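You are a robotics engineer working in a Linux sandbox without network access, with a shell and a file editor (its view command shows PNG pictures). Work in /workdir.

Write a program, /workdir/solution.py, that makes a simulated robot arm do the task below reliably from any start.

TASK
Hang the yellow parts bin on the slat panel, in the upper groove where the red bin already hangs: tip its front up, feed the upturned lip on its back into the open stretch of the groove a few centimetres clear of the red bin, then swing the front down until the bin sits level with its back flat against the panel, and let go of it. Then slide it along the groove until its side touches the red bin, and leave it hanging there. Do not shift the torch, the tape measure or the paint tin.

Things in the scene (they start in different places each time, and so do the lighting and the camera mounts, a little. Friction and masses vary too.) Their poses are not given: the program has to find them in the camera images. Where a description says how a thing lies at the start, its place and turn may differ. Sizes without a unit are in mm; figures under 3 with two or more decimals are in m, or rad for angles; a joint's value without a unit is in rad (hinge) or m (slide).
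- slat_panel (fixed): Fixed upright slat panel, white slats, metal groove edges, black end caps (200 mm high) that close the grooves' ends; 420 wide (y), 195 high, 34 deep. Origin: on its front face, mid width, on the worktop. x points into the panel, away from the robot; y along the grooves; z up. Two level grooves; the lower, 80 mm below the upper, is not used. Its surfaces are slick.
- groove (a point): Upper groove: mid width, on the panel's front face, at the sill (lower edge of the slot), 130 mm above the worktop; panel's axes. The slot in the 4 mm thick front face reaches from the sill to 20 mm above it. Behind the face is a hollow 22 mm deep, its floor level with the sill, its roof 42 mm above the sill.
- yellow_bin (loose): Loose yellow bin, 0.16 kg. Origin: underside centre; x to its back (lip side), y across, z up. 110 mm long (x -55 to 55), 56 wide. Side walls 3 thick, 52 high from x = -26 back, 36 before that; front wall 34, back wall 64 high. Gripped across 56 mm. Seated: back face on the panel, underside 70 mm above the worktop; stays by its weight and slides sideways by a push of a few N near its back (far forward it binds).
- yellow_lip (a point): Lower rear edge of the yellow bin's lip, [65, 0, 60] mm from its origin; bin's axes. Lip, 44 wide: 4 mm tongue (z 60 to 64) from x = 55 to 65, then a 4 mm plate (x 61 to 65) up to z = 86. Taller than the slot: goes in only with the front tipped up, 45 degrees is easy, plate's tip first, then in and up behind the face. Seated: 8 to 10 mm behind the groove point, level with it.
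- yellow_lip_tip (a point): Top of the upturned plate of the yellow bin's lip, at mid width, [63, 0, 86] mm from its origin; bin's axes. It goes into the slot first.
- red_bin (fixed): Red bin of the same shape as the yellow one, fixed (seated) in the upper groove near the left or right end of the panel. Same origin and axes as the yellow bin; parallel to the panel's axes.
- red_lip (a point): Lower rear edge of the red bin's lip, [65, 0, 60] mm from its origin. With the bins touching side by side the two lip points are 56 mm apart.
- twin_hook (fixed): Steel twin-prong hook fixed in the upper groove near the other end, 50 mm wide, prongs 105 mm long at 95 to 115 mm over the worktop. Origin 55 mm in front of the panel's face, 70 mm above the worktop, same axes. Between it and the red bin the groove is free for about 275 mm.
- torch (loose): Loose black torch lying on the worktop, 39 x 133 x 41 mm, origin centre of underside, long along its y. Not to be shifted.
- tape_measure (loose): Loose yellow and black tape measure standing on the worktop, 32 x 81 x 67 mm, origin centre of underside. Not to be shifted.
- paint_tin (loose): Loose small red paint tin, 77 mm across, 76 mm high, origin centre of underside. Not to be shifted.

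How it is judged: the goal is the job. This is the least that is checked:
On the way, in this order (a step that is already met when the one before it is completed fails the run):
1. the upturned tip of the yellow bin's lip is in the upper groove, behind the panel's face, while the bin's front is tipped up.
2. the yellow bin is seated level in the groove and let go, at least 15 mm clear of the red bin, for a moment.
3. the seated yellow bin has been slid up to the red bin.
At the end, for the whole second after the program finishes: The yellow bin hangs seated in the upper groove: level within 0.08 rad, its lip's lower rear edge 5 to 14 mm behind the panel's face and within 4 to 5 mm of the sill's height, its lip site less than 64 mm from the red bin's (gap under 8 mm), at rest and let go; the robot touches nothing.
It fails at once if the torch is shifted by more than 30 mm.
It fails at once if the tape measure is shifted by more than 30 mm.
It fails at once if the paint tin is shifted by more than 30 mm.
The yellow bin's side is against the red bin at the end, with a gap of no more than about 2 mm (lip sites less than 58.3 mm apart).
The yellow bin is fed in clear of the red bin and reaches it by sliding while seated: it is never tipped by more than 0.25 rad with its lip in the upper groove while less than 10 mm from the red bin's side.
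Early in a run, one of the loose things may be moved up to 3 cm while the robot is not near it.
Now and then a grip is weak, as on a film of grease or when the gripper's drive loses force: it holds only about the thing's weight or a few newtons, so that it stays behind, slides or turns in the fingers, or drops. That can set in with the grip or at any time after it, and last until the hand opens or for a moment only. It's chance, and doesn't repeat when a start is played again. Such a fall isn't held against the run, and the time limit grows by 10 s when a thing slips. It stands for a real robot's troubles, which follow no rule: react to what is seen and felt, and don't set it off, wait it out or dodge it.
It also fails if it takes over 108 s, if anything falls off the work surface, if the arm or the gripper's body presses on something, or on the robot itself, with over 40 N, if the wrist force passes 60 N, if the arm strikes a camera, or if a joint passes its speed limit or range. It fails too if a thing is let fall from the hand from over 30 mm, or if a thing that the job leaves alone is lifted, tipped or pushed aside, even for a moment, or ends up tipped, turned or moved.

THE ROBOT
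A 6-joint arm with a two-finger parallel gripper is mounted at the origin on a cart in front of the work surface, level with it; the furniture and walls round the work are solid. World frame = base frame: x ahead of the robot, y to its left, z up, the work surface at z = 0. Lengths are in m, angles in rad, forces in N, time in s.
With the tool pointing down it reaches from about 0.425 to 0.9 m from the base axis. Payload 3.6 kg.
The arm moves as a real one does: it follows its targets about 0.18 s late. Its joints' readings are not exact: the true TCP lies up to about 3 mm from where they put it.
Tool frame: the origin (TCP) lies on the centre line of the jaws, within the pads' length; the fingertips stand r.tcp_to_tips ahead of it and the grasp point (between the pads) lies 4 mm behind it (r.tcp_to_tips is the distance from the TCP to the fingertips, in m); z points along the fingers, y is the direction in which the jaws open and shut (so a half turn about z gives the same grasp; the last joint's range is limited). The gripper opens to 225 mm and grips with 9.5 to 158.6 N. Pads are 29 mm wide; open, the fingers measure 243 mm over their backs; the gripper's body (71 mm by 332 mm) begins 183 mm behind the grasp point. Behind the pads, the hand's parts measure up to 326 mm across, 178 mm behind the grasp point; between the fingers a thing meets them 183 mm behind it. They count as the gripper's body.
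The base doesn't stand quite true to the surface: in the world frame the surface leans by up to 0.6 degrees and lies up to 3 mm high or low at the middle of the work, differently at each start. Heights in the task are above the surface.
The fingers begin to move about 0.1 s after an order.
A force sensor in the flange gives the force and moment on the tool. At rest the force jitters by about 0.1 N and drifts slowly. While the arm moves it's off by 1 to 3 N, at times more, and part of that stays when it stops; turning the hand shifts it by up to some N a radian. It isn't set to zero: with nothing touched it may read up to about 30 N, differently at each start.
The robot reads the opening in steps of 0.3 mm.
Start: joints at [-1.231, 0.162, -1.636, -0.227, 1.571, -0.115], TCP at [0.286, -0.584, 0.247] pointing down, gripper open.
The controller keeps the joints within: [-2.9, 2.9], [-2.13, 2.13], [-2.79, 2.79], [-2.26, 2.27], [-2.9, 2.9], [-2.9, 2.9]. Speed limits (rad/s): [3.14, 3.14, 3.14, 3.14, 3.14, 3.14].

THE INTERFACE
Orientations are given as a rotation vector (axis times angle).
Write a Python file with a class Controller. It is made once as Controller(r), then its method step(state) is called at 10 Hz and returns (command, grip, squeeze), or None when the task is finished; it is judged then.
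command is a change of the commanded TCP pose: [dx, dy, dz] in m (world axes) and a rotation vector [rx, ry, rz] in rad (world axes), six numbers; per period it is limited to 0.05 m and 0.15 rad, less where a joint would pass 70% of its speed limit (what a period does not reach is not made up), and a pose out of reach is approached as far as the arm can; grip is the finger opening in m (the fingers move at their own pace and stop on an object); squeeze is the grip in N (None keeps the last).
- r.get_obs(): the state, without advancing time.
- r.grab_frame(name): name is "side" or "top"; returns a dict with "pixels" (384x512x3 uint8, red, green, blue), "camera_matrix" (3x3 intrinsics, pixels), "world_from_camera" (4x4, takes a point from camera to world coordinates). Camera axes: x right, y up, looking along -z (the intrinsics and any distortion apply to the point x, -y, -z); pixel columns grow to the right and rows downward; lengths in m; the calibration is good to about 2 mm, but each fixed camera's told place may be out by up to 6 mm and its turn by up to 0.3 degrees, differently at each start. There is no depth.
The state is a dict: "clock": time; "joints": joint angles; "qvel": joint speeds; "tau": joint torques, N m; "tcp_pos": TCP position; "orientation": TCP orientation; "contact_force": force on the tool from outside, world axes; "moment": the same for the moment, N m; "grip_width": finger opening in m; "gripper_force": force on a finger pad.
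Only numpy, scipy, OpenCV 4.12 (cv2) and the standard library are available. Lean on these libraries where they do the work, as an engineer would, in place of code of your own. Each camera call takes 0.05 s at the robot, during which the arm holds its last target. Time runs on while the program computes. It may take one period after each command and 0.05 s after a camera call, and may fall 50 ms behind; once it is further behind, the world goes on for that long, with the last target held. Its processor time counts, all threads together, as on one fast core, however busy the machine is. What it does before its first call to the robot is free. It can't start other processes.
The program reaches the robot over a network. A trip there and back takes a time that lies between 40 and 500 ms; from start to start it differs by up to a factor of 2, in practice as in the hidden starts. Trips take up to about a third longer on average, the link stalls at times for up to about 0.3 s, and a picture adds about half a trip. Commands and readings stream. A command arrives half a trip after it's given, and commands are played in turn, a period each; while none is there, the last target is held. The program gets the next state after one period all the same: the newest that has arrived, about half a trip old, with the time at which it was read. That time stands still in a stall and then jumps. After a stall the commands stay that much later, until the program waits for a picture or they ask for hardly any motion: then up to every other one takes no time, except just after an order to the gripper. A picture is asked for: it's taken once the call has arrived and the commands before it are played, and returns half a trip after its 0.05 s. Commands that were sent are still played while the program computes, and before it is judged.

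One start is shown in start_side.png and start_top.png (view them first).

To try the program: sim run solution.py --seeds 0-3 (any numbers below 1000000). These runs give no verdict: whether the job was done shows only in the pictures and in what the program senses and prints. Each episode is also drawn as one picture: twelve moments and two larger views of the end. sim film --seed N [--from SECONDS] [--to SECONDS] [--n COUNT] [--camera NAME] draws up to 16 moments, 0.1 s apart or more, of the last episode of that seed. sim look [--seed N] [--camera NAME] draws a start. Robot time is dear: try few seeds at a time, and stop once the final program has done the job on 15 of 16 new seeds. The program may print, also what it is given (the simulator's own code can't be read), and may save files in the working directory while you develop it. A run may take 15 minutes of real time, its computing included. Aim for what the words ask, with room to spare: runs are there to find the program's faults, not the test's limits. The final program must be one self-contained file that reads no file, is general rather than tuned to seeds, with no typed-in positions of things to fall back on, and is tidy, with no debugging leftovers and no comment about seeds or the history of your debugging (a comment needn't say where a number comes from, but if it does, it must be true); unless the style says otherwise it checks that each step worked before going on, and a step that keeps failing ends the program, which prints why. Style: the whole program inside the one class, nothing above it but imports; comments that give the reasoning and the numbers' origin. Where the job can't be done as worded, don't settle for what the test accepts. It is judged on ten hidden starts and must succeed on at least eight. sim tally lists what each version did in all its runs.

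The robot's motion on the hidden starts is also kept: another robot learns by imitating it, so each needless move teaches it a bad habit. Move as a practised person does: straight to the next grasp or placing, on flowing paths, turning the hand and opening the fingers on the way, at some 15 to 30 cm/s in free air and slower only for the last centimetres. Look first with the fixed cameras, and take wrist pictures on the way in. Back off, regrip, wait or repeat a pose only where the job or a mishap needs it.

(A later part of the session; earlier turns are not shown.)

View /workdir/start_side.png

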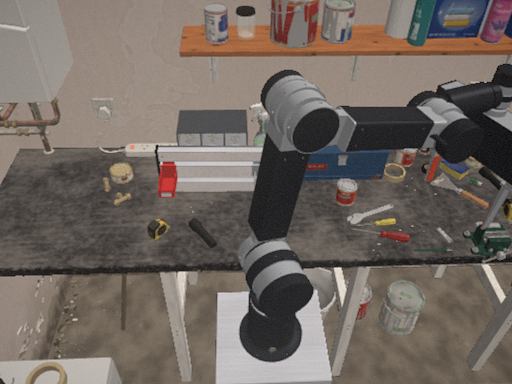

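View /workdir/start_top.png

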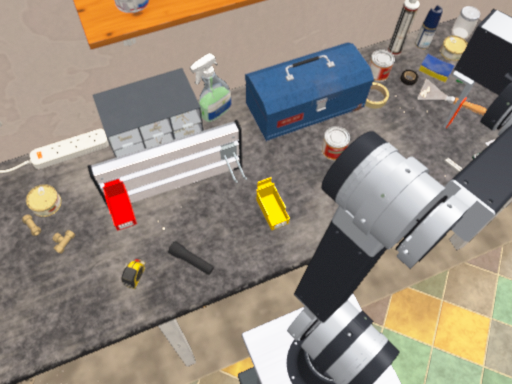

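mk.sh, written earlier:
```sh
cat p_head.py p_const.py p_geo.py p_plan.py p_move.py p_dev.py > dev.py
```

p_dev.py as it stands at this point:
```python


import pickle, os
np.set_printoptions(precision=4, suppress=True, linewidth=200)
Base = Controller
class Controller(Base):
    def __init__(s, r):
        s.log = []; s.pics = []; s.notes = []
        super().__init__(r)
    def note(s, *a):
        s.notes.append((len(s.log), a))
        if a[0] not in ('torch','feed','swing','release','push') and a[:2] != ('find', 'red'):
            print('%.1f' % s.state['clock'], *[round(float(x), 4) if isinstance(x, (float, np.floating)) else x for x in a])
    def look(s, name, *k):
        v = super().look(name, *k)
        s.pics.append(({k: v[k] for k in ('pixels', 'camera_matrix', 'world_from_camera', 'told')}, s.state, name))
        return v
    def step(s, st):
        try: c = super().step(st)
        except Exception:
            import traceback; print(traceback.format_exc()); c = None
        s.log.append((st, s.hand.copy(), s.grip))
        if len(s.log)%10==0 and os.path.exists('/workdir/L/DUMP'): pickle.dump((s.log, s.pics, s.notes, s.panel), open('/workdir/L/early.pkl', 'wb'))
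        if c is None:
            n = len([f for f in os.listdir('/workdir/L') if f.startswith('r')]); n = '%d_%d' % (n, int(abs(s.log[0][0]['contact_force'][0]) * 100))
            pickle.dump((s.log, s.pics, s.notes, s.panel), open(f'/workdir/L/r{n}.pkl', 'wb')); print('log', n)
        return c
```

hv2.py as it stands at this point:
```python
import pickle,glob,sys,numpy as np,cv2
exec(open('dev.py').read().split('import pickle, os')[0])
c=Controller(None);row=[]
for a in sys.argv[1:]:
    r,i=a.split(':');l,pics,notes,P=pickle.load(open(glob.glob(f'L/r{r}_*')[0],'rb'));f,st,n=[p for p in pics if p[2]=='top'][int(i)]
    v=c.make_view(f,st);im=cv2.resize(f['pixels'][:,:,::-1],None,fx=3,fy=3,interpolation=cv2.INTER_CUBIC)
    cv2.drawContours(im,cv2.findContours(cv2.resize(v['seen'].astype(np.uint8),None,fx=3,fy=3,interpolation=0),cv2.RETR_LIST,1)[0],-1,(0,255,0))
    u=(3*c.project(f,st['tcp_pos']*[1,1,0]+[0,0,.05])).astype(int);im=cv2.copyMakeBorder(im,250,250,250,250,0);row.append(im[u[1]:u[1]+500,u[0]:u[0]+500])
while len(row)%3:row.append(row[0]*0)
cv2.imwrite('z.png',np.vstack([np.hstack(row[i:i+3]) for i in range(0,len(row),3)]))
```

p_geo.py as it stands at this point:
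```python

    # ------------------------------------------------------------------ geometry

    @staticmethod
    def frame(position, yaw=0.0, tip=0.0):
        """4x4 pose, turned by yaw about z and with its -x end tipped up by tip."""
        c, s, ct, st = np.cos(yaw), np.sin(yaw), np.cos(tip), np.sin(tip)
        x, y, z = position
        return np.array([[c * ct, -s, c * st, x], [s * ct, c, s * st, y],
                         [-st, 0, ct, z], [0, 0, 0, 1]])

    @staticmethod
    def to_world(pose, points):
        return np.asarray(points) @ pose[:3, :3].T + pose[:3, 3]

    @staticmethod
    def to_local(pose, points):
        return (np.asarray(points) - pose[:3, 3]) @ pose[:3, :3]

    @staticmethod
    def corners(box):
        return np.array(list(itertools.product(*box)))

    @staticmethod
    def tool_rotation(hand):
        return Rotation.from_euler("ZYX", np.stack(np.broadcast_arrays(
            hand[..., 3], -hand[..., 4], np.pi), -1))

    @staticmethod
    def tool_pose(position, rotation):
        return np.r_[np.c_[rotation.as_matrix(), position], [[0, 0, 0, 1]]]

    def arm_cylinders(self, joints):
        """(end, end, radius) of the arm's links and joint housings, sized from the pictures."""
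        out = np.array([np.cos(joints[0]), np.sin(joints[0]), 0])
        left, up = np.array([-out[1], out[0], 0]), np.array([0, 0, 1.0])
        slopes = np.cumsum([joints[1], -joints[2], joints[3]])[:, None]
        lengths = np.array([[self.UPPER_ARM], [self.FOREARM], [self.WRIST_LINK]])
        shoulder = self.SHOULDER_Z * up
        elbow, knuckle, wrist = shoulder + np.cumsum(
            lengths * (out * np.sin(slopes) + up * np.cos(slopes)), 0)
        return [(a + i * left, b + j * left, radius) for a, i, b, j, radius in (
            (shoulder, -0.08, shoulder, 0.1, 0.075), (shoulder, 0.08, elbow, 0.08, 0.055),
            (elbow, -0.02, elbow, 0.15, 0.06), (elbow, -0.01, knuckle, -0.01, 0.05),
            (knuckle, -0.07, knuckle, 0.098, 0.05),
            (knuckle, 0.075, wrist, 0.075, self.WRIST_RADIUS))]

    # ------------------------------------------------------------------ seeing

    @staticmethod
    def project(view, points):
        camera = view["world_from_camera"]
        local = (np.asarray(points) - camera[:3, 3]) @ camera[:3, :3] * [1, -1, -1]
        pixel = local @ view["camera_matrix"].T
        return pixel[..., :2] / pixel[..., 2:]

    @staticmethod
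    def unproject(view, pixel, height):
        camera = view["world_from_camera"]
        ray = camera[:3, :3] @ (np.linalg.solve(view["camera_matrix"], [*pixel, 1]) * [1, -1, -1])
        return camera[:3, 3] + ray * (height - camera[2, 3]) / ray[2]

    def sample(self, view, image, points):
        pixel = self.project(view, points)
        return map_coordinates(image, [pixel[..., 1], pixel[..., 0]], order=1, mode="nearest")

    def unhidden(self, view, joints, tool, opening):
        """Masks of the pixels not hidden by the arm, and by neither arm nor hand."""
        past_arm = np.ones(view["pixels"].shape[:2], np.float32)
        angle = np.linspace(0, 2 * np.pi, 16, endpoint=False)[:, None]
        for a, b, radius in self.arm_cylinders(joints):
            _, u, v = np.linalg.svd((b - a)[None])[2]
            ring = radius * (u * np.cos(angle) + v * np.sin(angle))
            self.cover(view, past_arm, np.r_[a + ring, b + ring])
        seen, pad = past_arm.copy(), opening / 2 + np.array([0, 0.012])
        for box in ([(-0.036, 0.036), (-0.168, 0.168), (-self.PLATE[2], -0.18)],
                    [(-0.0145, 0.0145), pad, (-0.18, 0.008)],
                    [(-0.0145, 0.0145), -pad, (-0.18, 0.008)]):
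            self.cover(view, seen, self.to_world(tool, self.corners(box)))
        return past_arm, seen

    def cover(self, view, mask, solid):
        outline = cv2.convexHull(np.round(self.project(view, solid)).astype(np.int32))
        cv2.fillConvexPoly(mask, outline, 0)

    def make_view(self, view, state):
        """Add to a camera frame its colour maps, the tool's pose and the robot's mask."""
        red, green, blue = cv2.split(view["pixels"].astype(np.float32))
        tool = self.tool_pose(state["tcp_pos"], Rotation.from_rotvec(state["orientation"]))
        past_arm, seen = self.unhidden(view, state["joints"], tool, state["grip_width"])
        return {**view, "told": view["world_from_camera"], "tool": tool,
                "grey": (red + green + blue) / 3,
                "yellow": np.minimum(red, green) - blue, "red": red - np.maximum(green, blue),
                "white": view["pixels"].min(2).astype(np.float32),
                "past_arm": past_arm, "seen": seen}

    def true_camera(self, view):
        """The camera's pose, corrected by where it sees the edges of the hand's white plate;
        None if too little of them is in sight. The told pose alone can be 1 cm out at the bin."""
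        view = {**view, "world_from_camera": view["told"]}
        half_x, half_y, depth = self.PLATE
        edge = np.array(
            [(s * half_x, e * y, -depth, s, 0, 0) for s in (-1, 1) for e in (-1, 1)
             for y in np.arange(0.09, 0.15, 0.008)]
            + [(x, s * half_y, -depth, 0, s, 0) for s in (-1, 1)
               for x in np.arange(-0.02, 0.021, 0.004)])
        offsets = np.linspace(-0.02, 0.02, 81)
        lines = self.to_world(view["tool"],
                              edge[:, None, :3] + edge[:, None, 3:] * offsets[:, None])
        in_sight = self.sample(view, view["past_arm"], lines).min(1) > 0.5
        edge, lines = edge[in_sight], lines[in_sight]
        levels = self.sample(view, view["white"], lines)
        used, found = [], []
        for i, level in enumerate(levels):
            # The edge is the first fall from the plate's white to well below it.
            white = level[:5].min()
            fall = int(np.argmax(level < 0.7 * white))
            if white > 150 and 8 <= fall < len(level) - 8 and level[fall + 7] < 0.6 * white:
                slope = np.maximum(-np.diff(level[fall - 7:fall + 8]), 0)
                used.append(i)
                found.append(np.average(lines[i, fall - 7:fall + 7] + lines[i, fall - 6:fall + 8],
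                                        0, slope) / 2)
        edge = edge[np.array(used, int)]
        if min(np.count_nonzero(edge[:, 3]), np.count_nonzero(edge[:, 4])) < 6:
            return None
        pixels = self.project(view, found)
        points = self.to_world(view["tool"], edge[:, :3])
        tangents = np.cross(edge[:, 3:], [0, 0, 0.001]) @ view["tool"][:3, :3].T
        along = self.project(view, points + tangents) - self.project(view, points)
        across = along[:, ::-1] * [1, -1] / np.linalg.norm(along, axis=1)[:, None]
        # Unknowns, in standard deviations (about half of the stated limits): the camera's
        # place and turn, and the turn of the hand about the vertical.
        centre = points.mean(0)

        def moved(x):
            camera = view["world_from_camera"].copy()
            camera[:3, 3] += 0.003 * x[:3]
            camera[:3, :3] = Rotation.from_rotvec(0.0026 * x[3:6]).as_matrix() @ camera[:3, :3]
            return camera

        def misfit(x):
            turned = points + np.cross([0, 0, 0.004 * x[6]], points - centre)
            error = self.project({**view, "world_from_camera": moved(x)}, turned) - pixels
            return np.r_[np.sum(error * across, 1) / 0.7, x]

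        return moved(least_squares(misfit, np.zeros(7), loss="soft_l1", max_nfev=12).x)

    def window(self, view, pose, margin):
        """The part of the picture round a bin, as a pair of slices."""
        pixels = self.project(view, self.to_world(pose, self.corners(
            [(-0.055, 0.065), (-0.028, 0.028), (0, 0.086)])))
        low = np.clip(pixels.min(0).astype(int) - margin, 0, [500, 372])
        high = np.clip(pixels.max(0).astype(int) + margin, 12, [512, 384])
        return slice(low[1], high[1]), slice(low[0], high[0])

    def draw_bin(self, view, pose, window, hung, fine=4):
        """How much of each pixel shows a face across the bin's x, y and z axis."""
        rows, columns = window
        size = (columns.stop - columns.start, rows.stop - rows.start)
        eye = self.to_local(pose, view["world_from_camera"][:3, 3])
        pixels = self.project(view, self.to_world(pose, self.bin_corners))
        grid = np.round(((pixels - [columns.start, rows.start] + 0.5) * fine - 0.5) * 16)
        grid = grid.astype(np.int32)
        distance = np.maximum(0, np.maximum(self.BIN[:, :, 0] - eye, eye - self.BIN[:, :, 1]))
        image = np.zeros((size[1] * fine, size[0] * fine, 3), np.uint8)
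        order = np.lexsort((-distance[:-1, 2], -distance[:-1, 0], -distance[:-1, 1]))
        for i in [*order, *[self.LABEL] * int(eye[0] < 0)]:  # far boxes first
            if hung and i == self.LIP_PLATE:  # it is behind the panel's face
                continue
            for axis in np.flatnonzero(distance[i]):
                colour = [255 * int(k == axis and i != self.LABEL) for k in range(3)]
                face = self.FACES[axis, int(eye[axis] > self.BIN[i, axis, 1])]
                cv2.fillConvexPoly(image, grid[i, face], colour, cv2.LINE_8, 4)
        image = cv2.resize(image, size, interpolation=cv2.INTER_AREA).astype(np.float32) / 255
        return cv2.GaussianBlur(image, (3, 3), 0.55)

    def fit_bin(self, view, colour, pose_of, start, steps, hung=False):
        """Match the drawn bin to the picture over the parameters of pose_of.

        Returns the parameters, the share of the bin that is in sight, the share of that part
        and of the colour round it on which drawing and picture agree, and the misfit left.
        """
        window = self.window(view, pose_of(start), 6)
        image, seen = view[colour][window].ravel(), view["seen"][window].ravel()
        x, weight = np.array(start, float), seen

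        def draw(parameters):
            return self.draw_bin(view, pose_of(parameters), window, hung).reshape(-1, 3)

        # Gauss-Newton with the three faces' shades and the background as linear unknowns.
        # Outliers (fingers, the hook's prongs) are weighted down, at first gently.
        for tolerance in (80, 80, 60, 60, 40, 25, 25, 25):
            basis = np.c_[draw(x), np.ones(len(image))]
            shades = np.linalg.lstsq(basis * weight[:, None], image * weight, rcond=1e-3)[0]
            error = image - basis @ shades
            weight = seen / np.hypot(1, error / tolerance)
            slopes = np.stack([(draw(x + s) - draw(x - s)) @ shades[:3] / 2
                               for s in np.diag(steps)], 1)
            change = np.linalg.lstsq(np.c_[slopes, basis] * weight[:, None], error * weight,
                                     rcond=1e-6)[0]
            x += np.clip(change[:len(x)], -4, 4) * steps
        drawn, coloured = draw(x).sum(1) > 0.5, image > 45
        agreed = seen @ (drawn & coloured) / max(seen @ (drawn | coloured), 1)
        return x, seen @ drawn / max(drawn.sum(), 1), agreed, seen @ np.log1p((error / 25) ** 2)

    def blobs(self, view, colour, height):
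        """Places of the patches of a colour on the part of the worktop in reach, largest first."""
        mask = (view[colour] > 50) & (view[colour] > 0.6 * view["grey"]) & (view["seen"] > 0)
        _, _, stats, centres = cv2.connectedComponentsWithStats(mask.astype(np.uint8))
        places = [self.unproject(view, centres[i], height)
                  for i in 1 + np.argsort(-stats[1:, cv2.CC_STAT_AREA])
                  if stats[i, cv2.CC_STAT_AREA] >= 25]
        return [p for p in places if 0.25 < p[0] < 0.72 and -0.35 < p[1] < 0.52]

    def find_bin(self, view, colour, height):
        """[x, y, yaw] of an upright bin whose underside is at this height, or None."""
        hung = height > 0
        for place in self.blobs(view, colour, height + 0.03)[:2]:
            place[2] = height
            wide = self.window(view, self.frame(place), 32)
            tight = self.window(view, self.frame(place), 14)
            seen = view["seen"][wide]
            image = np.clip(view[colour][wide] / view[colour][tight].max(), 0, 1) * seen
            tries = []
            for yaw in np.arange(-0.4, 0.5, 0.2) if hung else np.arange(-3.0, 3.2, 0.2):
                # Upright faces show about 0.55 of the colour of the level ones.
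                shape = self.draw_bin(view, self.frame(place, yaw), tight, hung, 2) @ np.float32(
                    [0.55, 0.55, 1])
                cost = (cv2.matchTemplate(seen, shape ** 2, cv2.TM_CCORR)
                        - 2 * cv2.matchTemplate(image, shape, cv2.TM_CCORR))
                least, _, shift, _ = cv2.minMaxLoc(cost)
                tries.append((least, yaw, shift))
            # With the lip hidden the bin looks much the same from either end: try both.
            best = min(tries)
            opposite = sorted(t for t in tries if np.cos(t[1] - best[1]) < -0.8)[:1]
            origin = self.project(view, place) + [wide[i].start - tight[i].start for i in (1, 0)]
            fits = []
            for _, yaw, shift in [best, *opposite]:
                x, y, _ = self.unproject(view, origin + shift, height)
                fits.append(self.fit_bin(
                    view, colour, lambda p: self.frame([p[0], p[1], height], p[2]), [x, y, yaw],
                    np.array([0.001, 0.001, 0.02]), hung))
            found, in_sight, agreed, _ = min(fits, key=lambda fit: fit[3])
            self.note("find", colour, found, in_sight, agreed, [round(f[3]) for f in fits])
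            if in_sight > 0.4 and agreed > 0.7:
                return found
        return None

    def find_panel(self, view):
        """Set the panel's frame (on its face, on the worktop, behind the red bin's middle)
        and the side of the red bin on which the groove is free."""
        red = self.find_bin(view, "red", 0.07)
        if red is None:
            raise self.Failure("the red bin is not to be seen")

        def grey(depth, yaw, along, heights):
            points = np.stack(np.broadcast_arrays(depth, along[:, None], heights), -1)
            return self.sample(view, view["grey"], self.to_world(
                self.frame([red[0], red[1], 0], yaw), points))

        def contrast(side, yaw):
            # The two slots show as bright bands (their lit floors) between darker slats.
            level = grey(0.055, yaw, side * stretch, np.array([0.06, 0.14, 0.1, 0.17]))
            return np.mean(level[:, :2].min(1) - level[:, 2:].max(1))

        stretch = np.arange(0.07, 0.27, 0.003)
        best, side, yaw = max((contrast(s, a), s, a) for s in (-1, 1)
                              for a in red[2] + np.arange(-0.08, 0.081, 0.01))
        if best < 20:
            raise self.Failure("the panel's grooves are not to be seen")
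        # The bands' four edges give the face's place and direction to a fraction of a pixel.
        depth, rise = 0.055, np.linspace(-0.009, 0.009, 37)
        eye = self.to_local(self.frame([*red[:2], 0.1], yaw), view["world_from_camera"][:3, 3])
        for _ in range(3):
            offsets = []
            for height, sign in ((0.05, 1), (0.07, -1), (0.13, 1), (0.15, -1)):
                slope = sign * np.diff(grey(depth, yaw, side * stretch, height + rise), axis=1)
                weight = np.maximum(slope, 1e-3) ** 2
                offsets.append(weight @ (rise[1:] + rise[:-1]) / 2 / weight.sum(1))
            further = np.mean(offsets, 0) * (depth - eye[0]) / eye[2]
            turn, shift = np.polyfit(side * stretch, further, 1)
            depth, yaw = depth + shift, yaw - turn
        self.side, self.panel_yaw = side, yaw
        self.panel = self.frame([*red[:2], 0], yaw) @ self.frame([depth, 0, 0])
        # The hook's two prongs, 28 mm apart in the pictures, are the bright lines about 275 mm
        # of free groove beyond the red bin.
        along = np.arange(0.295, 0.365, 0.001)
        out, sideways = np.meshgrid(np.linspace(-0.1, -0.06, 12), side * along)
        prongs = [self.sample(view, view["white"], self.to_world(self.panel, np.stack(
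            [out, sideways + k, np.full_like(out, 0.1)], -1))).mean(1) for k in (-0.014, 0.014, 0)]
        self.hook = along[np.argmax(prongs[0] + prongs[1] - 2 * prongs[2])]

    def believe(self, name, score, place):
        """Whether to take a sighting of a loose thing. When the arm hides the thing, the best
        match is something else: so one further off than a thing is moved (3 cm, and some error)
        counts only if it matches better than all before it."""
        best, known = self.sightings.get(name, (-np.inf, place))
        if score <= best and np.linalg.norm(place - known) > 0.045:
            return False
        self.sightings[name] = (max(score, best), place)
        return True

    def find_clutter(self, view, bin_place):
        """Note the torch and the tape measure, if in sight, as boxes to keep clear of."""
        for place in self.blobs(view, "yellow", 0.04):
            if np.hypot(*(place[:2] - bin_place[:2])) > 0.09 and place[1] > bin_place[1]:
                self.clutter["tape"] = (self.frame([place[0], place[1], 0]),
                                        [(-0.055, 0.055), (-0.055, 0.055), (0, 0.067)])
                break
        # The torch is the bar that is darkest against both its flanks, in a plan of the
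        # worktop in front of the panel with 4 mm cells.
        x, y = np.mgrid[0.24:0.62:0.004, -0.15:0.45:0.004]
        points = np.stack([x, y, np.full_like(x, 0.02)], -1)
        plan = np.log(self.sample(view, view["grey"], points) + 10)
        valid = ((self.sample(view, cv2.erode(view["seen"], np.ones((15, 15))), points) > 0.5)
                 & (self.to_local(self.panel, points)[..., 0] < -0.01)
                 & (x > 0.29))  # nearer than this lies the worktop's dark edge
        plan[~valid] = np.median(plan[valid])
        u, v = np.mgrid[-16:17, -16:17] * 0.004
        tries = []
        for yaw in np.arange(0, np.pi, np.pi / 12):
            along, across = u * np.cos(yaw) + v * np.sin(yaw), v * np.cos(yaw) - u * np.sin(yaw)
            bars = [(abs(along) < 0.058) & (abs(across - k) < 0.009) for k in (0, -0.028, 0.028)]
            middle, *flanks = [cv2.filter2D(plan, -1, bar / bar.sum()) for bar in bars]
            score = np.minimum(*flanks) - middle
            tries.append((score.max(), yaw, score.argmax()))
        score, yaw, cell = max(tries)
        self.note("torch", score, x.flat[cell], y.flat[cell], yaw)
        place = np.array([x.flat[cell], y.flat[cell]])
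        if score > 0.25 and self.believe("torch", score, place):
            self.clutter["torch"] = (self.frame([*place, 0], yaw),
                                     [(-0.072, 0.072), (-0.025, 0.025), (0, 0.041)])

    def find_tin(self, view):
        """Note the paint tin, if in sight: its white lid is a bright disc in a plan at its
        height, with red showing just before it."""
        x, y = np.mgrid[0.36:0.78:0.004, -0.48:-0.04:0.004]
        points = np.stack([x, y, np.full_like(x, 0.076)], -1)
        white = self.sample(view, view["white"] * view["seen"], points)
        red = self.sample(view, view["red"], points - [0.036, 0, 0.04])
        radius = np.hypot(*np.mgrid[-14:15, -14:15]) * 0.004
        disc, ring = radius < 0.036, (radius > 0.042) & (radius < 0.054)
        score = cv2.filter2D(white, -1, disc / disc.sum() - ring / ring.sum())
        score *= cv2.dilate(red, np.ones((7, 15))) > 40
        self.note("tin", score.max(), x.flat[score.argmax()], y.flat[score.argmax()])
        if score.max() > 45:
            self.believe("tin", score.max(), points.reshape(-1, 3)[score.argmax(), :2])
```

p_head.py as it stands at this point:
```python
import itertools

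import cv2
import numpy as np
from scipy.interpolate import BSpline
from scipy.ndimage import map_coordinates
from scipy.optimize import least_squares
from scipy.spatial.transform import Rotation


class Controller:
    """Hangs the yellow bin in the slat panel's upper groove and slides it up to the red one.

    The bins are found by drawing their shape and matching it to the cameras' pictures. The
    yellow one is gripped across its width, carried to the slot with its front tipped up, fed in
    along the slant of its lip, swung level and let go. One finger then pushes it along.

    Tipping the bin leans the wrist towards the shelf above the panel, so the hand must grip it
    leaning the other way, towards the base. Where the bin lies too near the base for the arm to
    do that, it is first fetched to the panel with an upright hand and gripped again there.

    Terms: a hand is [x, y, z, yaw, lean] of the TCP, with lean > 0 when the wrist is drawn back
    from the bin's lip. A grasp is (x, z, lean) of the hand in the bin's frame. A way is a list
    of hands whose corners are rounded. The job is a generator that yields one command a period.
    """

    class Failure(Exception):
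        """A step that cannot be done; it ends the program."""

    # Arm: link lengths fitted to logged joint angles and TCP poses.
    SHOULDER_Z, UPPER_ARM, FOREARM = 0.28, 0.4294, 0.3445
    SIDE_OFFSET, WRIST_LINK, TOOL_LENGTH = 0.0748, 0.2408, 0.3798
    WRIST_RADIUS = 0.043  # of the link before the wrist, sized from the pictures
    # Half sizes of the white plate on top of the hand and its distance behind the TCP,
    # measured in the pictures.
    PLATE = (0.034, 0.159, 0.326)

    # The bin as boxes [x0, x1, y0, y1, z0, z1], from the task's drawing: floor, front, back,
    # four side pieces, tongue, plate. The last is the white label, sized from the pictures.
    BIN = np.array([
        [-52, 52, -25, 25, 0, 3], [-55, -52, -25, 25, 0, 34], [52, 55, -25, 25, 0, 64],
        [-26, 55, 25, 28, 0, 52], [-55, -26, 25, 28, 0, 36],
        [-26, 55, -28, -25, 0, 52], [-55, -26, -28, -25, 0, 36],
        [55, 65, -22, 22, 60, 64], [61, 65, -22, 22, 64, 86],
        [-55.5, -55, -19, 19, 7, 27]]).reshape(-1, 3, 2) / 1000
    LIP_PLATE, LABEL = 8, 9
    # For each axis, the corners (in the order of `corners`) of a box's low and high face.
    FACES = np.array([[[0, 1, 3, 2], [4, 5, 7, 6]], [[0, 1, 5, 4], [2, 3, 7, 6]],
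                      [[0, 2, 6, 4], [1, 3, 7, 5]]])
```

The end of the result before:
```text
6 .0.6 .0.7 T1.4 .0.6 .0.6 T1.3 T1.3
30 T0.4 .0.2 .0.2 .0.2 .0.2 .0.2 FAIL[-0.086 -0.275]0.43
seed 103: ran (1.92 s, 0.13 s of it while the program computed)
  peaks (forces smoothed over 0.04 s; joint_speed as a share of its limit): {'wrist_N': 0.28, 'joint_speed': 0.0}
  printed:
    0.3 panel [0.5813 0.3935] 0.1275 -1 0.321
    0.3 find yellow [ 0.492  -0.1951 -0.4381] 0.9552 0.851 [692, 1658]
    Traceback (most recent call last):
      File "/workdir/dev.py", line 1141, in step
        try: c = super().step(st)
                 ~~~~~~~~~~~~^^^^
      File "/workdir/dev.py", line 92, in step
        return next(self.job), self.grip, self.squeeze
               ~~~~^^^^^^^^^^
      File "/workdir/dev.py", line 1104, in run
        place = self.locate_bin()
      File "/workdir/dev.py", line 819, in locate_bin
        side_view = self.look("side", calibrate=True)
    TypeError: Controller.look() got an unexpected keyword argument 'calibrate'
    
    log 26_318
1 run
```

```bash
cd /workdir; sed -i 's/def look(s, name, \*k):/def look(s, name, *k, **kw):/; s/super().look(name, \*k)/super().look(name, *k, **kw)/' p_dev.py; sh mk.sh; sim run dev.py --seeds 103
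```

```text
seed 103: ran (32.52 s, 1.26 s of it while the program computed)
  peaks (forces smoothed over 0.04 s; joint_speed as a share of its limit): {'wrist_N': 19.82, 'joint_speed': 0.42}
  printed:
    0.3 panel [0.5813 0.3935] 0.1275 -1 0.321
    0.3 find yellow [ 0.492  -0.1951 -0.4381] 0.9552 0.851 [692, 1658]
    1.0 tin 117.7182 0.552 -0.388
    4.0 panel [0.5813 0.3872] 0.1333 -1 0.322
    4.0 find yellow [ 0.4812 -0.2157 -0.4295] 0.9746 0.9365 [300, 1322]
    4.0 plan [0.01  0.034 0.   ] 0.0 0.076
    6.3 panel [0.5813 0.3872] 0.1333 -1 0.322
    6.3 find yellow [0.4063 0.3592 3.0565] 1.0 0.1853 [628, 633]
    6.9 find yellow [ 0.4776 -0.2157 -0.428 ] 1.0 0.8766 [150, 655]
    6.9 find yellow [ 0.4952 -0.2036 -0.4337] 0.955 0.8428 [699, 1666]
    6.9 find yellow [ 0.4913 -0.2049 -0.4302] 1.0 0.8912 [211, 737]
    6.9 tin 121.3764 0.564 -0.384
    8.8 gripped 0.056 39.9996
    13.8 panel [0.5836 0.3857] 0.1334 -1 0.322
    13.8 find yellow [ 0.5161  0.2479 -0.1632] 0.8256 0.9343 [336, 1036]
    13.8 plan [0.01   0.024  0.4538] 0.7854 0.076
    16.4 gripped 0.056 39.9646
    19.2 held [-0.0052 -0.0011 -0.0221] 0.8132 0.8841
    21.6 held [ 0.0023  0.0005 -0.068 ] 0.6176 0.8898
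    21.6 force [-0.2234 -0.0734 -0.7119]
    27.4 hung -0.0027 0.0404 0.8696 0.8605
    29.3 red True 0.003
    31.1 hung -0.002 -0.0001 0.9371 0.8716
    The yellow bin hangs against the red one.
    log 27_318
seed 103 drawn, picture: /workdir/pics/film_80_103.png
1 run
```

```bash
cd /workdir; sim run solution.py --seeds 104-109
```

```text
seed 104: ran (31.19 s, 1.33 s of it while the program computed)
  peaks (forces smoothed over 0.04 s; joint_speed as a share of its limit): {'wrist_N': 22.88, 'joint_speed': 0.44}
  printed:
    The yellow bin hangs against the red one.
seed 105: ran (31.96 s, 1.25 s of it while the program computed)
  peaks (forces smoothed over 0.04 s; joint_speed as a share of its limit): {'wrist_N': 14.23, 'joint_speed': 0.43}
  printed:
    The yellow bin hangs against the red one.
seed 106: ran (30.99 s, 1.62 s of it while the program computed)
  peaks (forces smoothed over 0.04 s; joint_speed as a share of its limit): {'wrist_N': 17.77, 'joint_speed': 0.42}
  printed:
    The yellow bin hangs against the red one.
seed 107: ran (30.92 s, 1.28 s of it while the program computed)
  peaks (forces smoothed over 0.04 s; joint_speed as a share of its limit): {'wrist_N': 14.76, 'joint_speed': 0.44}
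  printed:
    The yellow bin hangs against the red one.
seed 108: ran (31.71 s, 1.18 s of it while the program computed)
  peaks (forces smoothed over 0.04 s; joint_speed as a share of its limit): {'wrist_N': 15.56, 'joint_speed': 0.44}
  printed:
    The yellow bin hangs against the red one.
seed 109: ran (31.22 s, 1.64 s of it while the program computed)
  peaks (forces smoothed over 0.04 s; joint_speed as a share of its limit): {'wrist_N': 10.21, 'joint_speed': 0.43}
  printed:
    The yellow bin hangs against the red one.
seed 104 drawn, picture: /workdir/pics/film_86_104.png
seed 105 drawn, picture: /workdir/pics/film_86_105.png
seed 106 drawn, picture: /workdir/pics/film_86_106.png
seed 107 drawn, picture: /workdir/pics/film_86_107.png
seed 108 drawn, picture: /workdir/pics/film_86_108.png
seed 109 drawn, picture: /workdir/pics/film_86_109.png
6 run
```

```bash
cd /workdir; sim run solution.py --seeds 110-114
```

View /workdir/pics/film_86_104.png

```text
seed 110: ran (30.13 s, 1.22 s of it while the program computed)
  peaks (forces smoothed over 0.04 s; joint_speed as a share of its limit): {'wrist_N': 19.37, 'joint_speed': 0.43}
  printed:
    The yellow bin hangs against the red one.
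seed 111: ran (1.71 s)
  peaks (forces smoothed over 0.04 s; joint_speed as a share of its limit): {'wrist_N': 0.28, 'joint_speed': 0.0}
  printed:
    Stopped: the panel's grooves are not to be seen
seed 112: ran (28.92 s, 0.94 s of it while the program computed)
  peaks (forces smoothed over 0.04 s; joint_speed as a share of its limit): {'wrist_N': 22.36, 'joint_speed': 0.43}
  printed:
    The yellow bin hangs against the red one.
seed 113: ran (27.78 s, 1.01 s of it while the program computed)
  peaks (forces smoothed over 0.04 s; joint_speed as a share of its limit): {'wrist_N': 5.76, 'joint_speed': 0.41}
  printed:
    The yellow bin hangs against the red one.
seed 114: ran (32.14 s, 1.24 s of it while the program computed)
  peaks (forces smoothed over 0.04 s; joint_speed as a share of its limit): {'wrist_N': 12.31, 'joint_speed': 0.44}
  printed:
    The yellow bin hangs against the red one.
seed 110 drawn, picture: /workdir/pics/film_91_110.png
seed 112 drawn, picture: /workdir/pics/film_91_112.png
seed 113 drawn, picture: /workdir/pics/film_91_113.png
seed 114 drawn, picture: /workdir/pics/film_91_114.png
5 run
```

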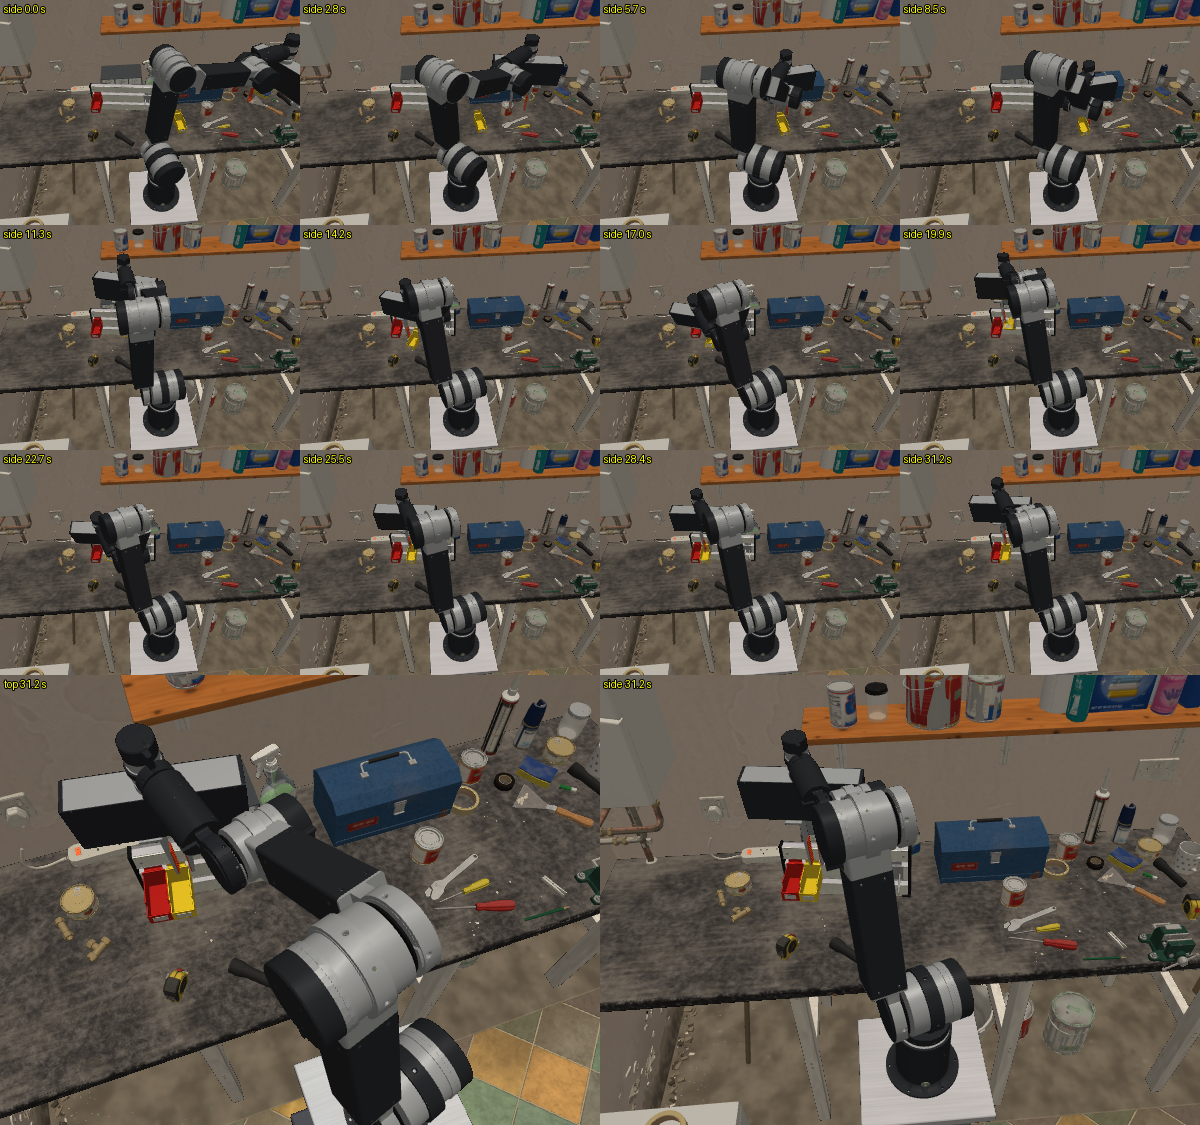

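```bash
cd /workdir; cat cap.py; sim run dev.py --seeds 111; python3 - <<'E'
import pickle,glob,cv2,os
f=max(glob.glob('/workdir/L/r*.pkl'),key=os.path.getmtime);print(f)
l,pics,notes,P=pickle.load(open(f,'rb'));print(notes)
cv2.imwrite('/workdir/z.png',cv2.resize(pics[0][0]['pixels'][:,:,::-1],None,fx=2.5,fy=2.5,interpolation=cv2.INTER_CUBIC))
E
```

View /workdir/z.png

```text
import numpy as np, pickle, time, os
class Controller:
    def __init__(s,r):
        s.r=r; s.n=0
    def step(s,st):
        if s.n==0:
            f={k:s.r.grab_frame(k) for k in('side','top')}
            i=len(os.listdir('/workdir/d'))
            pickle.dump((f,st),open(f'/workdir/d/s{i}.pkl','wb'))
        s.n+=1
        return None
seed 111: ran (1.71 s)
  peaks (forces smoothed over 0.04 s; joint_speed as a share of its limit): {'wrist_N': 0.28, 'joint_speed': 0.0}
  printed:
    Stopped: the panel's grooves are not to be seen
    log 28_817
1 run
/workdir/L/r28_817.pkl
[(0, ('find', 'red', array([0.55596784, 0.35045061, 0.06257758]), np.float64(1.0), np.float32(0.9375542), [446]))]
```

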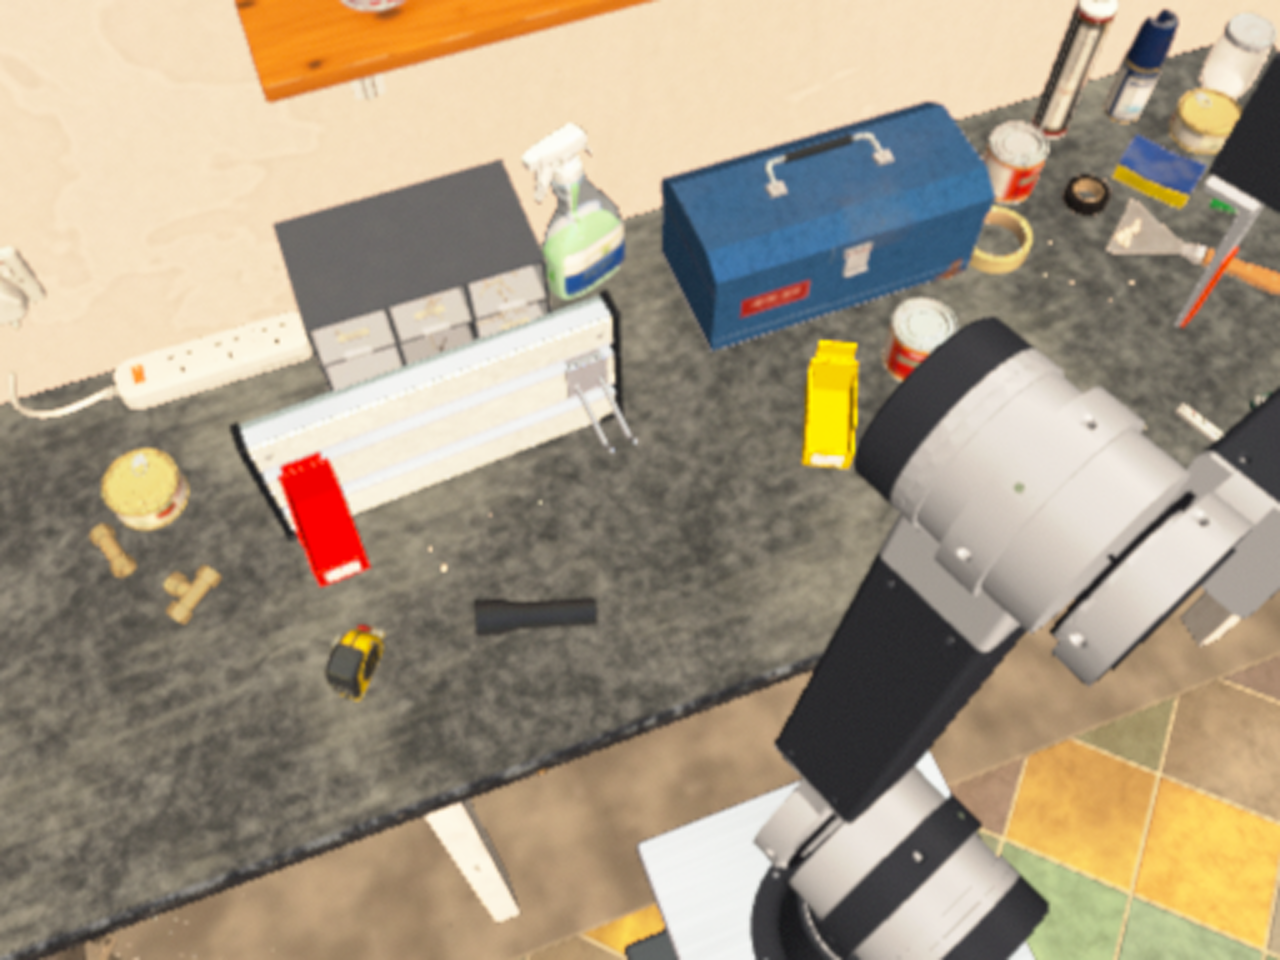

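```bash
cd /workdir; sim run cap.py --seeds 111 >/dev/null; sim run cap.py --seeds 200-238 | tail -1; ls d | wc -l; cat > t14.py <<'E'
exec(open('dev.py').read().split('import pickle, os')[0])
import pickle,os
np.set_printoptions(precision=0,suppress=True,linewidth=200)
out=[]
for i in range(len(os.listdir('d'))):
    F,st=pickle.load(open(f'd/s{i}.pkl','rb'));out.append(F['top']['pixels'][80:290,70:380,::-1])
out=[cv2.resize(o,None,fx=.62,fy=.62,interpolation=cv2.INTER_AREA) for o in out[36:]]
cv2.imwrite('z.png',np.vstack([np.hstack(out[i*8:8+i*8]) for i in range(5)]))
E
python3 t14.py
```

View /workdir/z.png

```text
39 run
76
```

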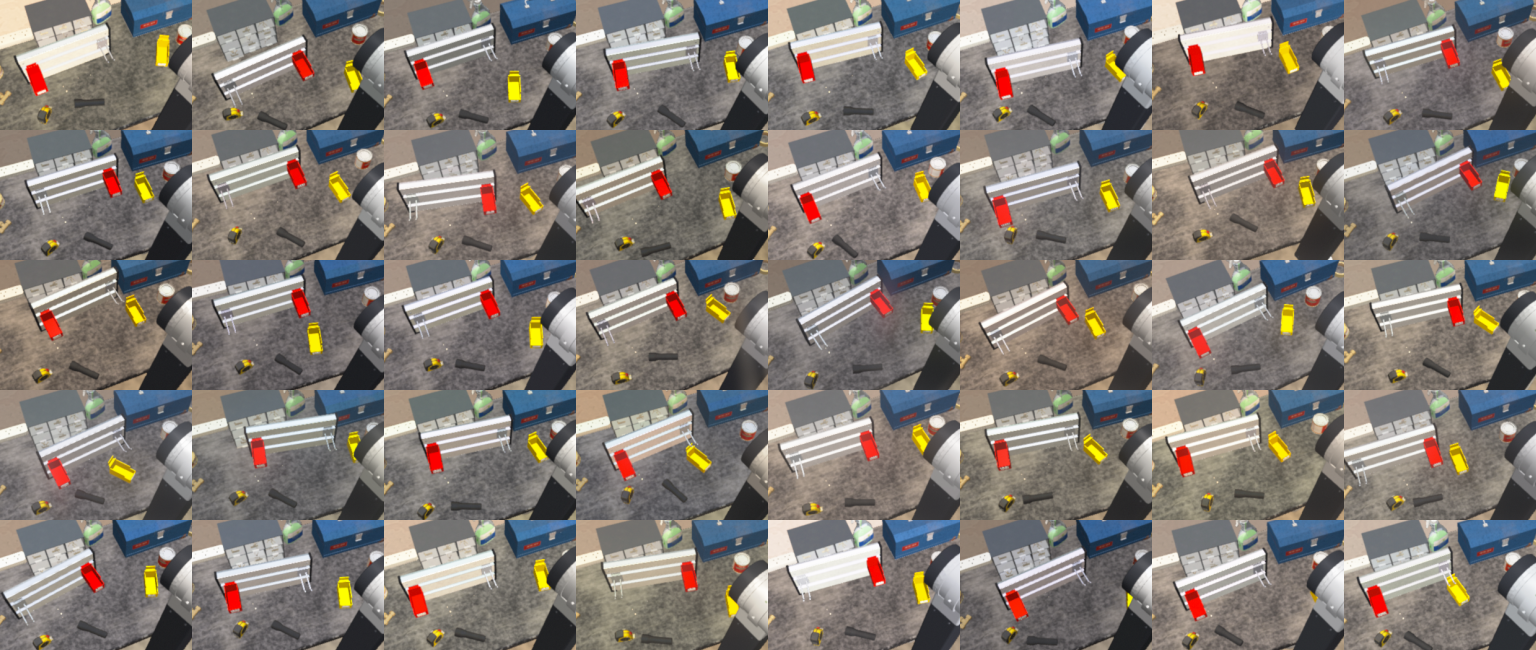

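```bash
cd /workdir; python3 - <<'E'
s=open('p_geo.py').read()
a=s.index('        def grey(depth');b=s.index('        self.side, self.panel_yaw =')
s=s[:a]+'''        def white(depth, yaw, side, heights):
            points = np.stack(np.broadcast_arrays(depth, side * stretch[:, None], heights), -1)
            return self.sample(view, view["white"], self.to_world(
                self.frame([red[0], red[1], 0], yaw), points))

        def contrasts(side, yaw):
            """Of the two slots' lit floors against the slats, and of these against the worktop."""
            level = white(0.055, yaw, side, np.array([0.06, 0.14, 0.1, 0.17, 0.015, -0.015]))
            return (np.mean(level[:, :2].min(1) - level[:, 2:4].max(1)),
                    np.mean(level[:, :5].min(1) - level[:, 5]))

        stretch = np.arange(0.07, 0.27, 0.003)
        side, yaw = max(itertools.product((-1, 1), red[2] + np.arange(-0.08, 0.081, 0.01)),
                        key=lambda option: sum(contrasts(*option)))
        # Edges, as (height, whether brighter above), give the face's place and direction to a
        # fraction of a pixel. Light from the front washes the slots out, but shows up the foot.
        slots, foot = contrasts(side, yaw)
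        self.note("contrast", slots, foot)
        if slots > self.TH:
            edges = ((0.05, 1), (0.07, -1), (0.13, 1), (0.15, -1))
        elif foot > self.TF:
            edges = ((0, 1),)
        else:
            raise self.Failure("the panel is not to be seen beside the red bin")
        depth, rise = 0.055, np.linspace(-0.009, 0.009, 37)
        eye = self.to_local(self.frame([*red[:2], 0], yaw), view["world_from_camera"][:3, 3])
        for _ in range(3):
            further = []
            for height, sign in edges:
                slope = sign * np.diff(white(depth, yaw, side, height + rise), axis=1)
                weight = np.maximum(slope, 1e-3) ** 2
                offset = weight @ (rise[1:] + rise[:-1]) / 2 / weight.sum(1)
                further.append(offset * (depth - eye[0]) / (eye[2] - height))
            # A fit by medians, as the yellow bin may hide part of an edge.
            turn, shift, *_ = theilslopes(np.mean(further, 0), side * stretch, method="joint")
            depth, yaw = depth + shift, yaw - turn
'''+s[b:]
open('p_geo_new.py','w').write(s)
E
sed -i 's/^from scipy.spatial.transform import Rotation/&\nfrom scipy.stats import theilslopes/' p_head.py
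cat > t15.py <<'E'
import pickle,os
def load(g):
    d={};exec(''.join(open(f).read() for f in f'p_head.py p_const.py {g} p_plan.py p_move.py'.split()),d);return d['Controller']
import numpy as np
np.set_printoptions(precision=1,suppress=True,linewidth=200)
O,N=load('p_geo.py'),load('p_geo_new.py')
for i in range(76):
    F,st=pickle.load(open(f'd/s{i}.pkl','rb'));res=[];con=[]
    for C,th,tf in((O,0,0),(N,-99,0),(N,999,-99)):
        c=C(None);c.note=lambda *a:con.append(a);c.TH=th;c.TF=tf;v=c.make_view(F['top'],st)
        try:c.find_panel(v);res.append((c.side,c.to_world(c.panel,[0,c.side*.096,0])[0]*1e3,c.panel_yaw*1e3,c.hook))
        except c.Failure as e:res.append((0,0,0,0))
    r=np.array(res);red=[a for a in con if a[0]=='find'][0][2]
    print(i,r[:,0],np.array([a[1:] for a in con if a[0]=='contrast'][0]),'old-new',(r[0]-r[1])[1:3],'foot-slots',(r[2]-r[1])[1:3],'foot-red',np.array([c.to_local(c.panel,[*red[:2],0])[0]*1e3+55,(c.panel_yaw-red[2])*1e3]),round(r[2,3],3))
E
python3 t15.py
```

```text
0 [1. 1. 1.] [116.8  11.7] old-new [0.  0.2] foot-slots [ 0.1 -0.4] foot-red [-0.6  3.3] 0.328
1 [1. 1. 1.] [93.6 12.2] old-new [-0. -0.] foot-slots [ -1.8 -17.6] foot-red [  4.2 -10.3] 0.328
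2 [1. 1. 1.] [112.4   7.5] old-new [0.  0.1] foot-slots [-0.3  7.6] foot-red [ 0.4 17.3] 0.324
3 [-1. -1. -1.] [114.5  -4.3] old-new [-0.  -0.1] foot-slots [-7.4 14.2] foot-red [9.  1.9] 0.32
4 [1. 1. 1.] [114.9   0.7] old-new [-0. -0.] foot-slots [  1.9 -36. ] foot-red [  1.  -24.7] 0.329
5 [1. 1. 1.] [107.7   7.4] old-new [-0.   0.3] foot-slots [ 0.2 -3.1] foot-red [-0.3 -4.7] 0.329
6 [-1. -1. -1.] [88.8 23.9] old-new [-0.   0.2] foot-slots [-0.5 -0.6] foot-red [ 0.3 -5.4] 0.333
7 [1. 1. 1.] [110.    2.4] old-new [0.  0.1] foot-slots [-2.4 47.2] foot-red [-2.4 48.8] 0.333
8 [-1. -1. -1.] [139.4 -16.1] old-new [-0.  0.] foot-slots [ -3.7 -27.5] foot-red [  1.1 -31.5] 0.326
9 [-1. -1. -1.] [118.3  -5.7] old-new [-0.   0.1] foot-slots [-6.6 44.4] foot-red [10.6 47.8] 0.33
10 [1. 1. 1.] [94.8 25.9] old-new [-0.   0.1] foot-slots [-0.   0.1] foot-red [-0.1  3.3] 0.317
11 [-1. -1. -1.] [92.8 21.6] old-new [-0.1  0. ] foot-slots [ 1.4 -3.3] foot-red [ -1.4 -10.1] 0.327
12 [-1. -1. -1.] [63.6 59.2] old-new [-0.1  0.4] foot-slots [ 1.1 -5.4] foot-red [-1.6 -3.7] 0.326
13 [1. 1. 1.] [144.8  -9.9] old-new [-0.  -0.1] foot-slots [ 2.1 66.8] foot-red [-8.9 77.5] 0.321
14 [1. 1. 1.] [88.7 17.1] old-new [0.  0.2] foot-slots [ 0.7 -1.4] foot-red [-1.2 -1.7] 0.328
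15 [-1. -1. -1.] [93.6 19.5] old-new [0. 0.] foot-slots [ 0.9 -3.7] foot-red [ -1.6 -10. ] 0.318
16 [-1. -1. -1.] [100.1  16. ] old-new [-0.1  0. ] foot-slots [ 1.2 -2.8] foot-red [ -2.1 -12. ] 0.33
17 [1. 1. 1.] [128.1 -29.6] old-new [-0.  0.] foot-slots [-9.2  7.5] foot-red [ 8.2 17.6] 0.32
18 [-1. -1. -1.] [104.3  24.1] old-new [-0.  -0.3] foot-slots [-0.  12.6] foot-red [1.1 2.4] 0.329
19 [-1. -1. -1.] [99.2  7.6] old-new [-0.  -0.1] foot-slots [  2.9 -18.9] foot-red [ -5.7 -29.5] 0.324
20 [-1. -1. -1.] [108.4  -5.1] old-new [0.1 0. ] foot-slots [-0.6  8.6] foot-red [1.7 4. ] 0.331
21 [-1. -1. -1.] [51.2 80.1] old-new [-0.1 -0.3] foot-slots [0.4 0.1] foot-red [-1.  11.1] 0.324
22 [-1. -1. -1.] [107.2  -6.8] old-new [-0.   0.1] foot-slots [-0.5  2.8] foot-red [ 0. -0.] 0.331
23 [1. 1. 1.] [120.5   5.3] old-new [ 0. -0.] foot-slots [1.6 2.6] foot-red [-2.2 10.9] 0.332
24 [1. 1. 1.] [130.   -5.7] old-new [0. 0.] foot-slots [-0.2 16.8] foot-red [-1.9 22. ] 0.323
25 [1. 1. 1.] [94.  -4.8] old-new [-0.1 -0.1] foot-slots [ -3.7 -33.7] foot-red [  7.3 -23.8] 0.323
26 [-1. -1. -1.] [73.  50.1] old-new [-0.  0.] foot-slots [ 0.4 -1.4] foot-red [-0.2  1.3] 0.328
27 [1. 1. 1.] [120.2  -8. ] old-new [0.  0.1] foot-slots [ 1.2 24.3] foot-red [-4.2 32.4] 0.326
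28 [1. 1. 1.] [131.1 -15.4] old-new [0. 0.] foot-slots [ -0.  -11.8] foot-red [ -0. -10.] 0.323
29 [1. 1. 1.] [89.  31.8] old-new [-0.1  0. ] foot-slots [ 0.9 -1.6] foot-red [-0.3 15.4] 0.322
30 [-1. -1. -1.] [90.9 46.6] old-new [ 0.  -0.1] foot-slots [ 1.6 -5. ] foot-red [-2.2 -0.6] 0.327
31 [1. 1. 1.] [133.6 -24.6] old-new [0.  0.1] foot-slots [-0. -8.] foot-red [ 0. -0.] 0.324
32 [-1. -1. -1.] [108.4  19.3] old-new [0.  0.2] foot-slots [0.1 4.9] foot-red [ 0. -3.] 0.332
33 [-1. -1. -1.] [112.1  -7.5] old-new [ 0.  -0.1] foot-slots [-3.6 13.5] foot-red [ 4.7 13.2] 0.324
34 [1. 1. 1.] [111.5   0.2] old-new [0.  0.1] foot-slots [ 0.7 -0.9] foot-red [-0.6  9.4] 0.325
35 [-1. -1. -1.] [89.9 15.3] old-new [ 0.  -0.1] foot-slots [-1.9  7. ] foot-red [1.6 3.8] 0.317
36 [ 0. -1. -1.] [ 20.7 103.6] old-new [-615.9  -58.1] foot-slots [ 0.3 -1.8] foot-red [ 0.1 -5.6] 0.326
37 [1. 1. 1.] [117.4  22.6] old-new [ 0.  -0.1] foot-slots [0.2 0.3] foot-red [-0.8  9.6] 0.322
38 [-1. -1. -1.] [128.8 -10.2] old-new [-0.  0.] foot-slots [-0.6  3.2] foot-red [ 0.9 -2.6] 0.321
39 [-1. -1. -1.] [87.6 25.6] old-new [-0.  -0.2] foot-slots [  2.1 -10.4] foot-red [ -4.2 -17.1] 0.33
40 [-1. -1. -1.] [56.1 56.3] old-new [-0.1 -0.1] foot-slots [ 1.1 -3.5] foot-red [ -1.4 -16.1] 0.327
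41 [-1. -1. -1.] [54.8 68.9] old-new [0. 0.] foot-slots [ 0.7 -1. ] foot-red [-0.8 -8.8] 0.322
42 [ 0. -1. -1.] [ 13.  119.9] old-new [-659.6  111.3] foot-slots [ 0.6 -3.4] foot-red [ -1.1 -11.5] 0.319
43 [1. 1. 1.] [116.8  -6.4] old-new [-0.  -0.1] foot-slots [-0.5  2. ] foot-red [ 0. 10.] 0.316
44 [1. 1. 1.] [121.2   6.2] old-new [-0.  -0.1] foot-slots [-1.3 19.5] foot-red [-0.7 29.9] 0.322
45 [1. 1. 1.] [100.3  12.3] old-new [-0.1 -0. ] foot-slots [ 1. -1.] foot-red [-0.9 11.9] 0.332
46 [1. 1. 1.] [101.7  11.7] old-new [-0.1  0. ] foot-slots [-0.4 -2.2] foot-red [0.4 5.4] 0.33
47 [1. 1. 1.] [126.6  -3.1] old-new [0. 0.] foot-slots [-5.2 12. ] foot-red [ 4.2 25.6] 0.326
48 [-1. -1. -1.] [86.6 30. ] old-new [-0.  0.] foot-slots [-0.2  2.4] foot-red [ 0.6 -1.6] 0.329
49 [-1. -1. -1.] [101.9  10.2] old-new [0.  0.1] foot-slots [-2.2 21.3] foot-red [ 3.8 14.3] 0.334
50 [1. 1. 1.] [105.4   4.6] old-new [-0.  -0.1] foot-slots [ 0.9 56.8] foot-red [-8.  68.9] 0.322
51 [1. 1. 1.] [106.2   7.7] old-new [0.  0.1] foot-slots [ 1.6 41.9] foot-red [-7.2 50. ] 0.329
52 [-1. -1. -1.] [144.4  -0.6] old-new [-0.  -0.3] foot-slots [-0.1 -3.7] foot-red [0.2 1.7] 0.323
53 [1. 1. 1.] [106.5  10.2] old-new [-0.  -0.1] foot-slots [ 0.6 -5.4] foot-red [-0.2  6.8] 0.336
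54 [1. 1. 1.] [111.2   4.4] old-new [0. 0.] foot-slots [-0.7 27.3] foot-red [-2.  44.8] 0.326
55 [1. 1. 1.] [114.3   0.8] old-new [-0. -0.] foot-slots [-0.3 54.8] foot-red [-5.2 67.4] 0.336
56 [1. 1. 1.] [114.2   1.9] old-new [-0.   0.1] foot-slots [1.1 0. ] foot-red [-1.1  5.7] 0.329
57 [1. 1. 1.] [123.6   1. ] old-new [ 0. -0.] foot-slots [ 1.6 51.5] foot-red [-7.9 57.8] 0.332
58 [-1. -1. -1.] [74.6 42.2] old-new [-0.   0.4] foot-slots [ 0.5 -0.2] foot-red [-1.2  4. ] 0.328
59 [1. 1. 1.] [109.6  11.4] old-new [-0. -0.] foot-slots [ 1.7 -4.3] foot-red [-2.   3.1] 0.32
60 [-1. -1. -1.] [100.4  13.3] old-new [-0. -0.] foot-slots [-1.3 10.8] foot-red [ 2.2 11.4] 0.321
61 [-1. -1. -1.] [106.4  14.6] old-new [-0.   0.1] foot-slots [-0.3  7.3] foot-red [1.4 4.5] 0.329
62 [-1. -1. -1.] [105.7  20.6] old-new [-0. -0.] foot-slots [-5.8 46.2] foot-red [10.8 42.5] 0.324
63 [-1. -1. -1.] [72.2 33.9] old-new [-0.1  0.1] foot-slots [-0. -3.] foot-red [-0.3  0.7] 0.321
64 [1. 1. 1.] [90.8 26.1] old-new [-0.1 -0.1] foot-slots [-0.4  1.6] foot-red [-0.1  7.6] 0.329
65 [-1. -1. -1.] [120.7   5. ] old-new [-0.   0.1] foot-slots [-8.4 59.3] foot-red [13.4 52.6] 0.32
66 [-1. -1. -1.] [98.6 20.6] old-new [-0.  0.] foot-slots [ 1.  -8.1] foot-red [ -1.7 -19.3] 0.323
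67 [1. 1. 1.] [98.3  9.1] old-new [-0.1 -0.1] foot-slots [0.1 1.5] foot-red [-1.2 12.1] 0.33
68 [1. 1. 1.] [87.5  4.4] old-new [0.  0.1] foot-slots [ 2.5 28.5] foot-red [-6.3 41.6] 0.327
69 [-1. -1. -1.] [91.1 19. ] old-new [ 0. -0.] foot-slots [-3.6 29. ] foot-red [ 7.1 28.3] 0.325
70 [-1. -1. -1.] [45.1 60.7] old-new [-0.1 -0.5] foot-slots [ 0.7 -0.4] foot-red [ -0.5 -18.7] 0.33
71 [1. 1. 1.] [83.3 33.7] old-new [-0.  -0.1] foot-slots [ 0.1 -2.1] foot-red [-0.6 -3.4] 0.326
72 [0. 1. 1.] [20.  99.9] old-new [-644.8   80.4] foot-slots [ 0.1 -2.2] foot-red [-0.1  2.3] 0.327
73 [-1. -1. -1.] [108.3  26.2] old-new [0. 0.] foot-slots [ 1.9 -8.9] foot-red [-3.4 -7.4] 0.324
74 [-1. -1. -1.] [94.4 28.4] old-new [ 0. -0.] foot-slots [ 0.4 -3.1] foot-red [-0.5 -1.3] 0.32
75 [-1. -1. -1.] [78.3 39. ] old-new [-0.1  0.1] foot-slots [ 0.2 -1.7] foot-red [ -0.2 -11.8] 0.328
```

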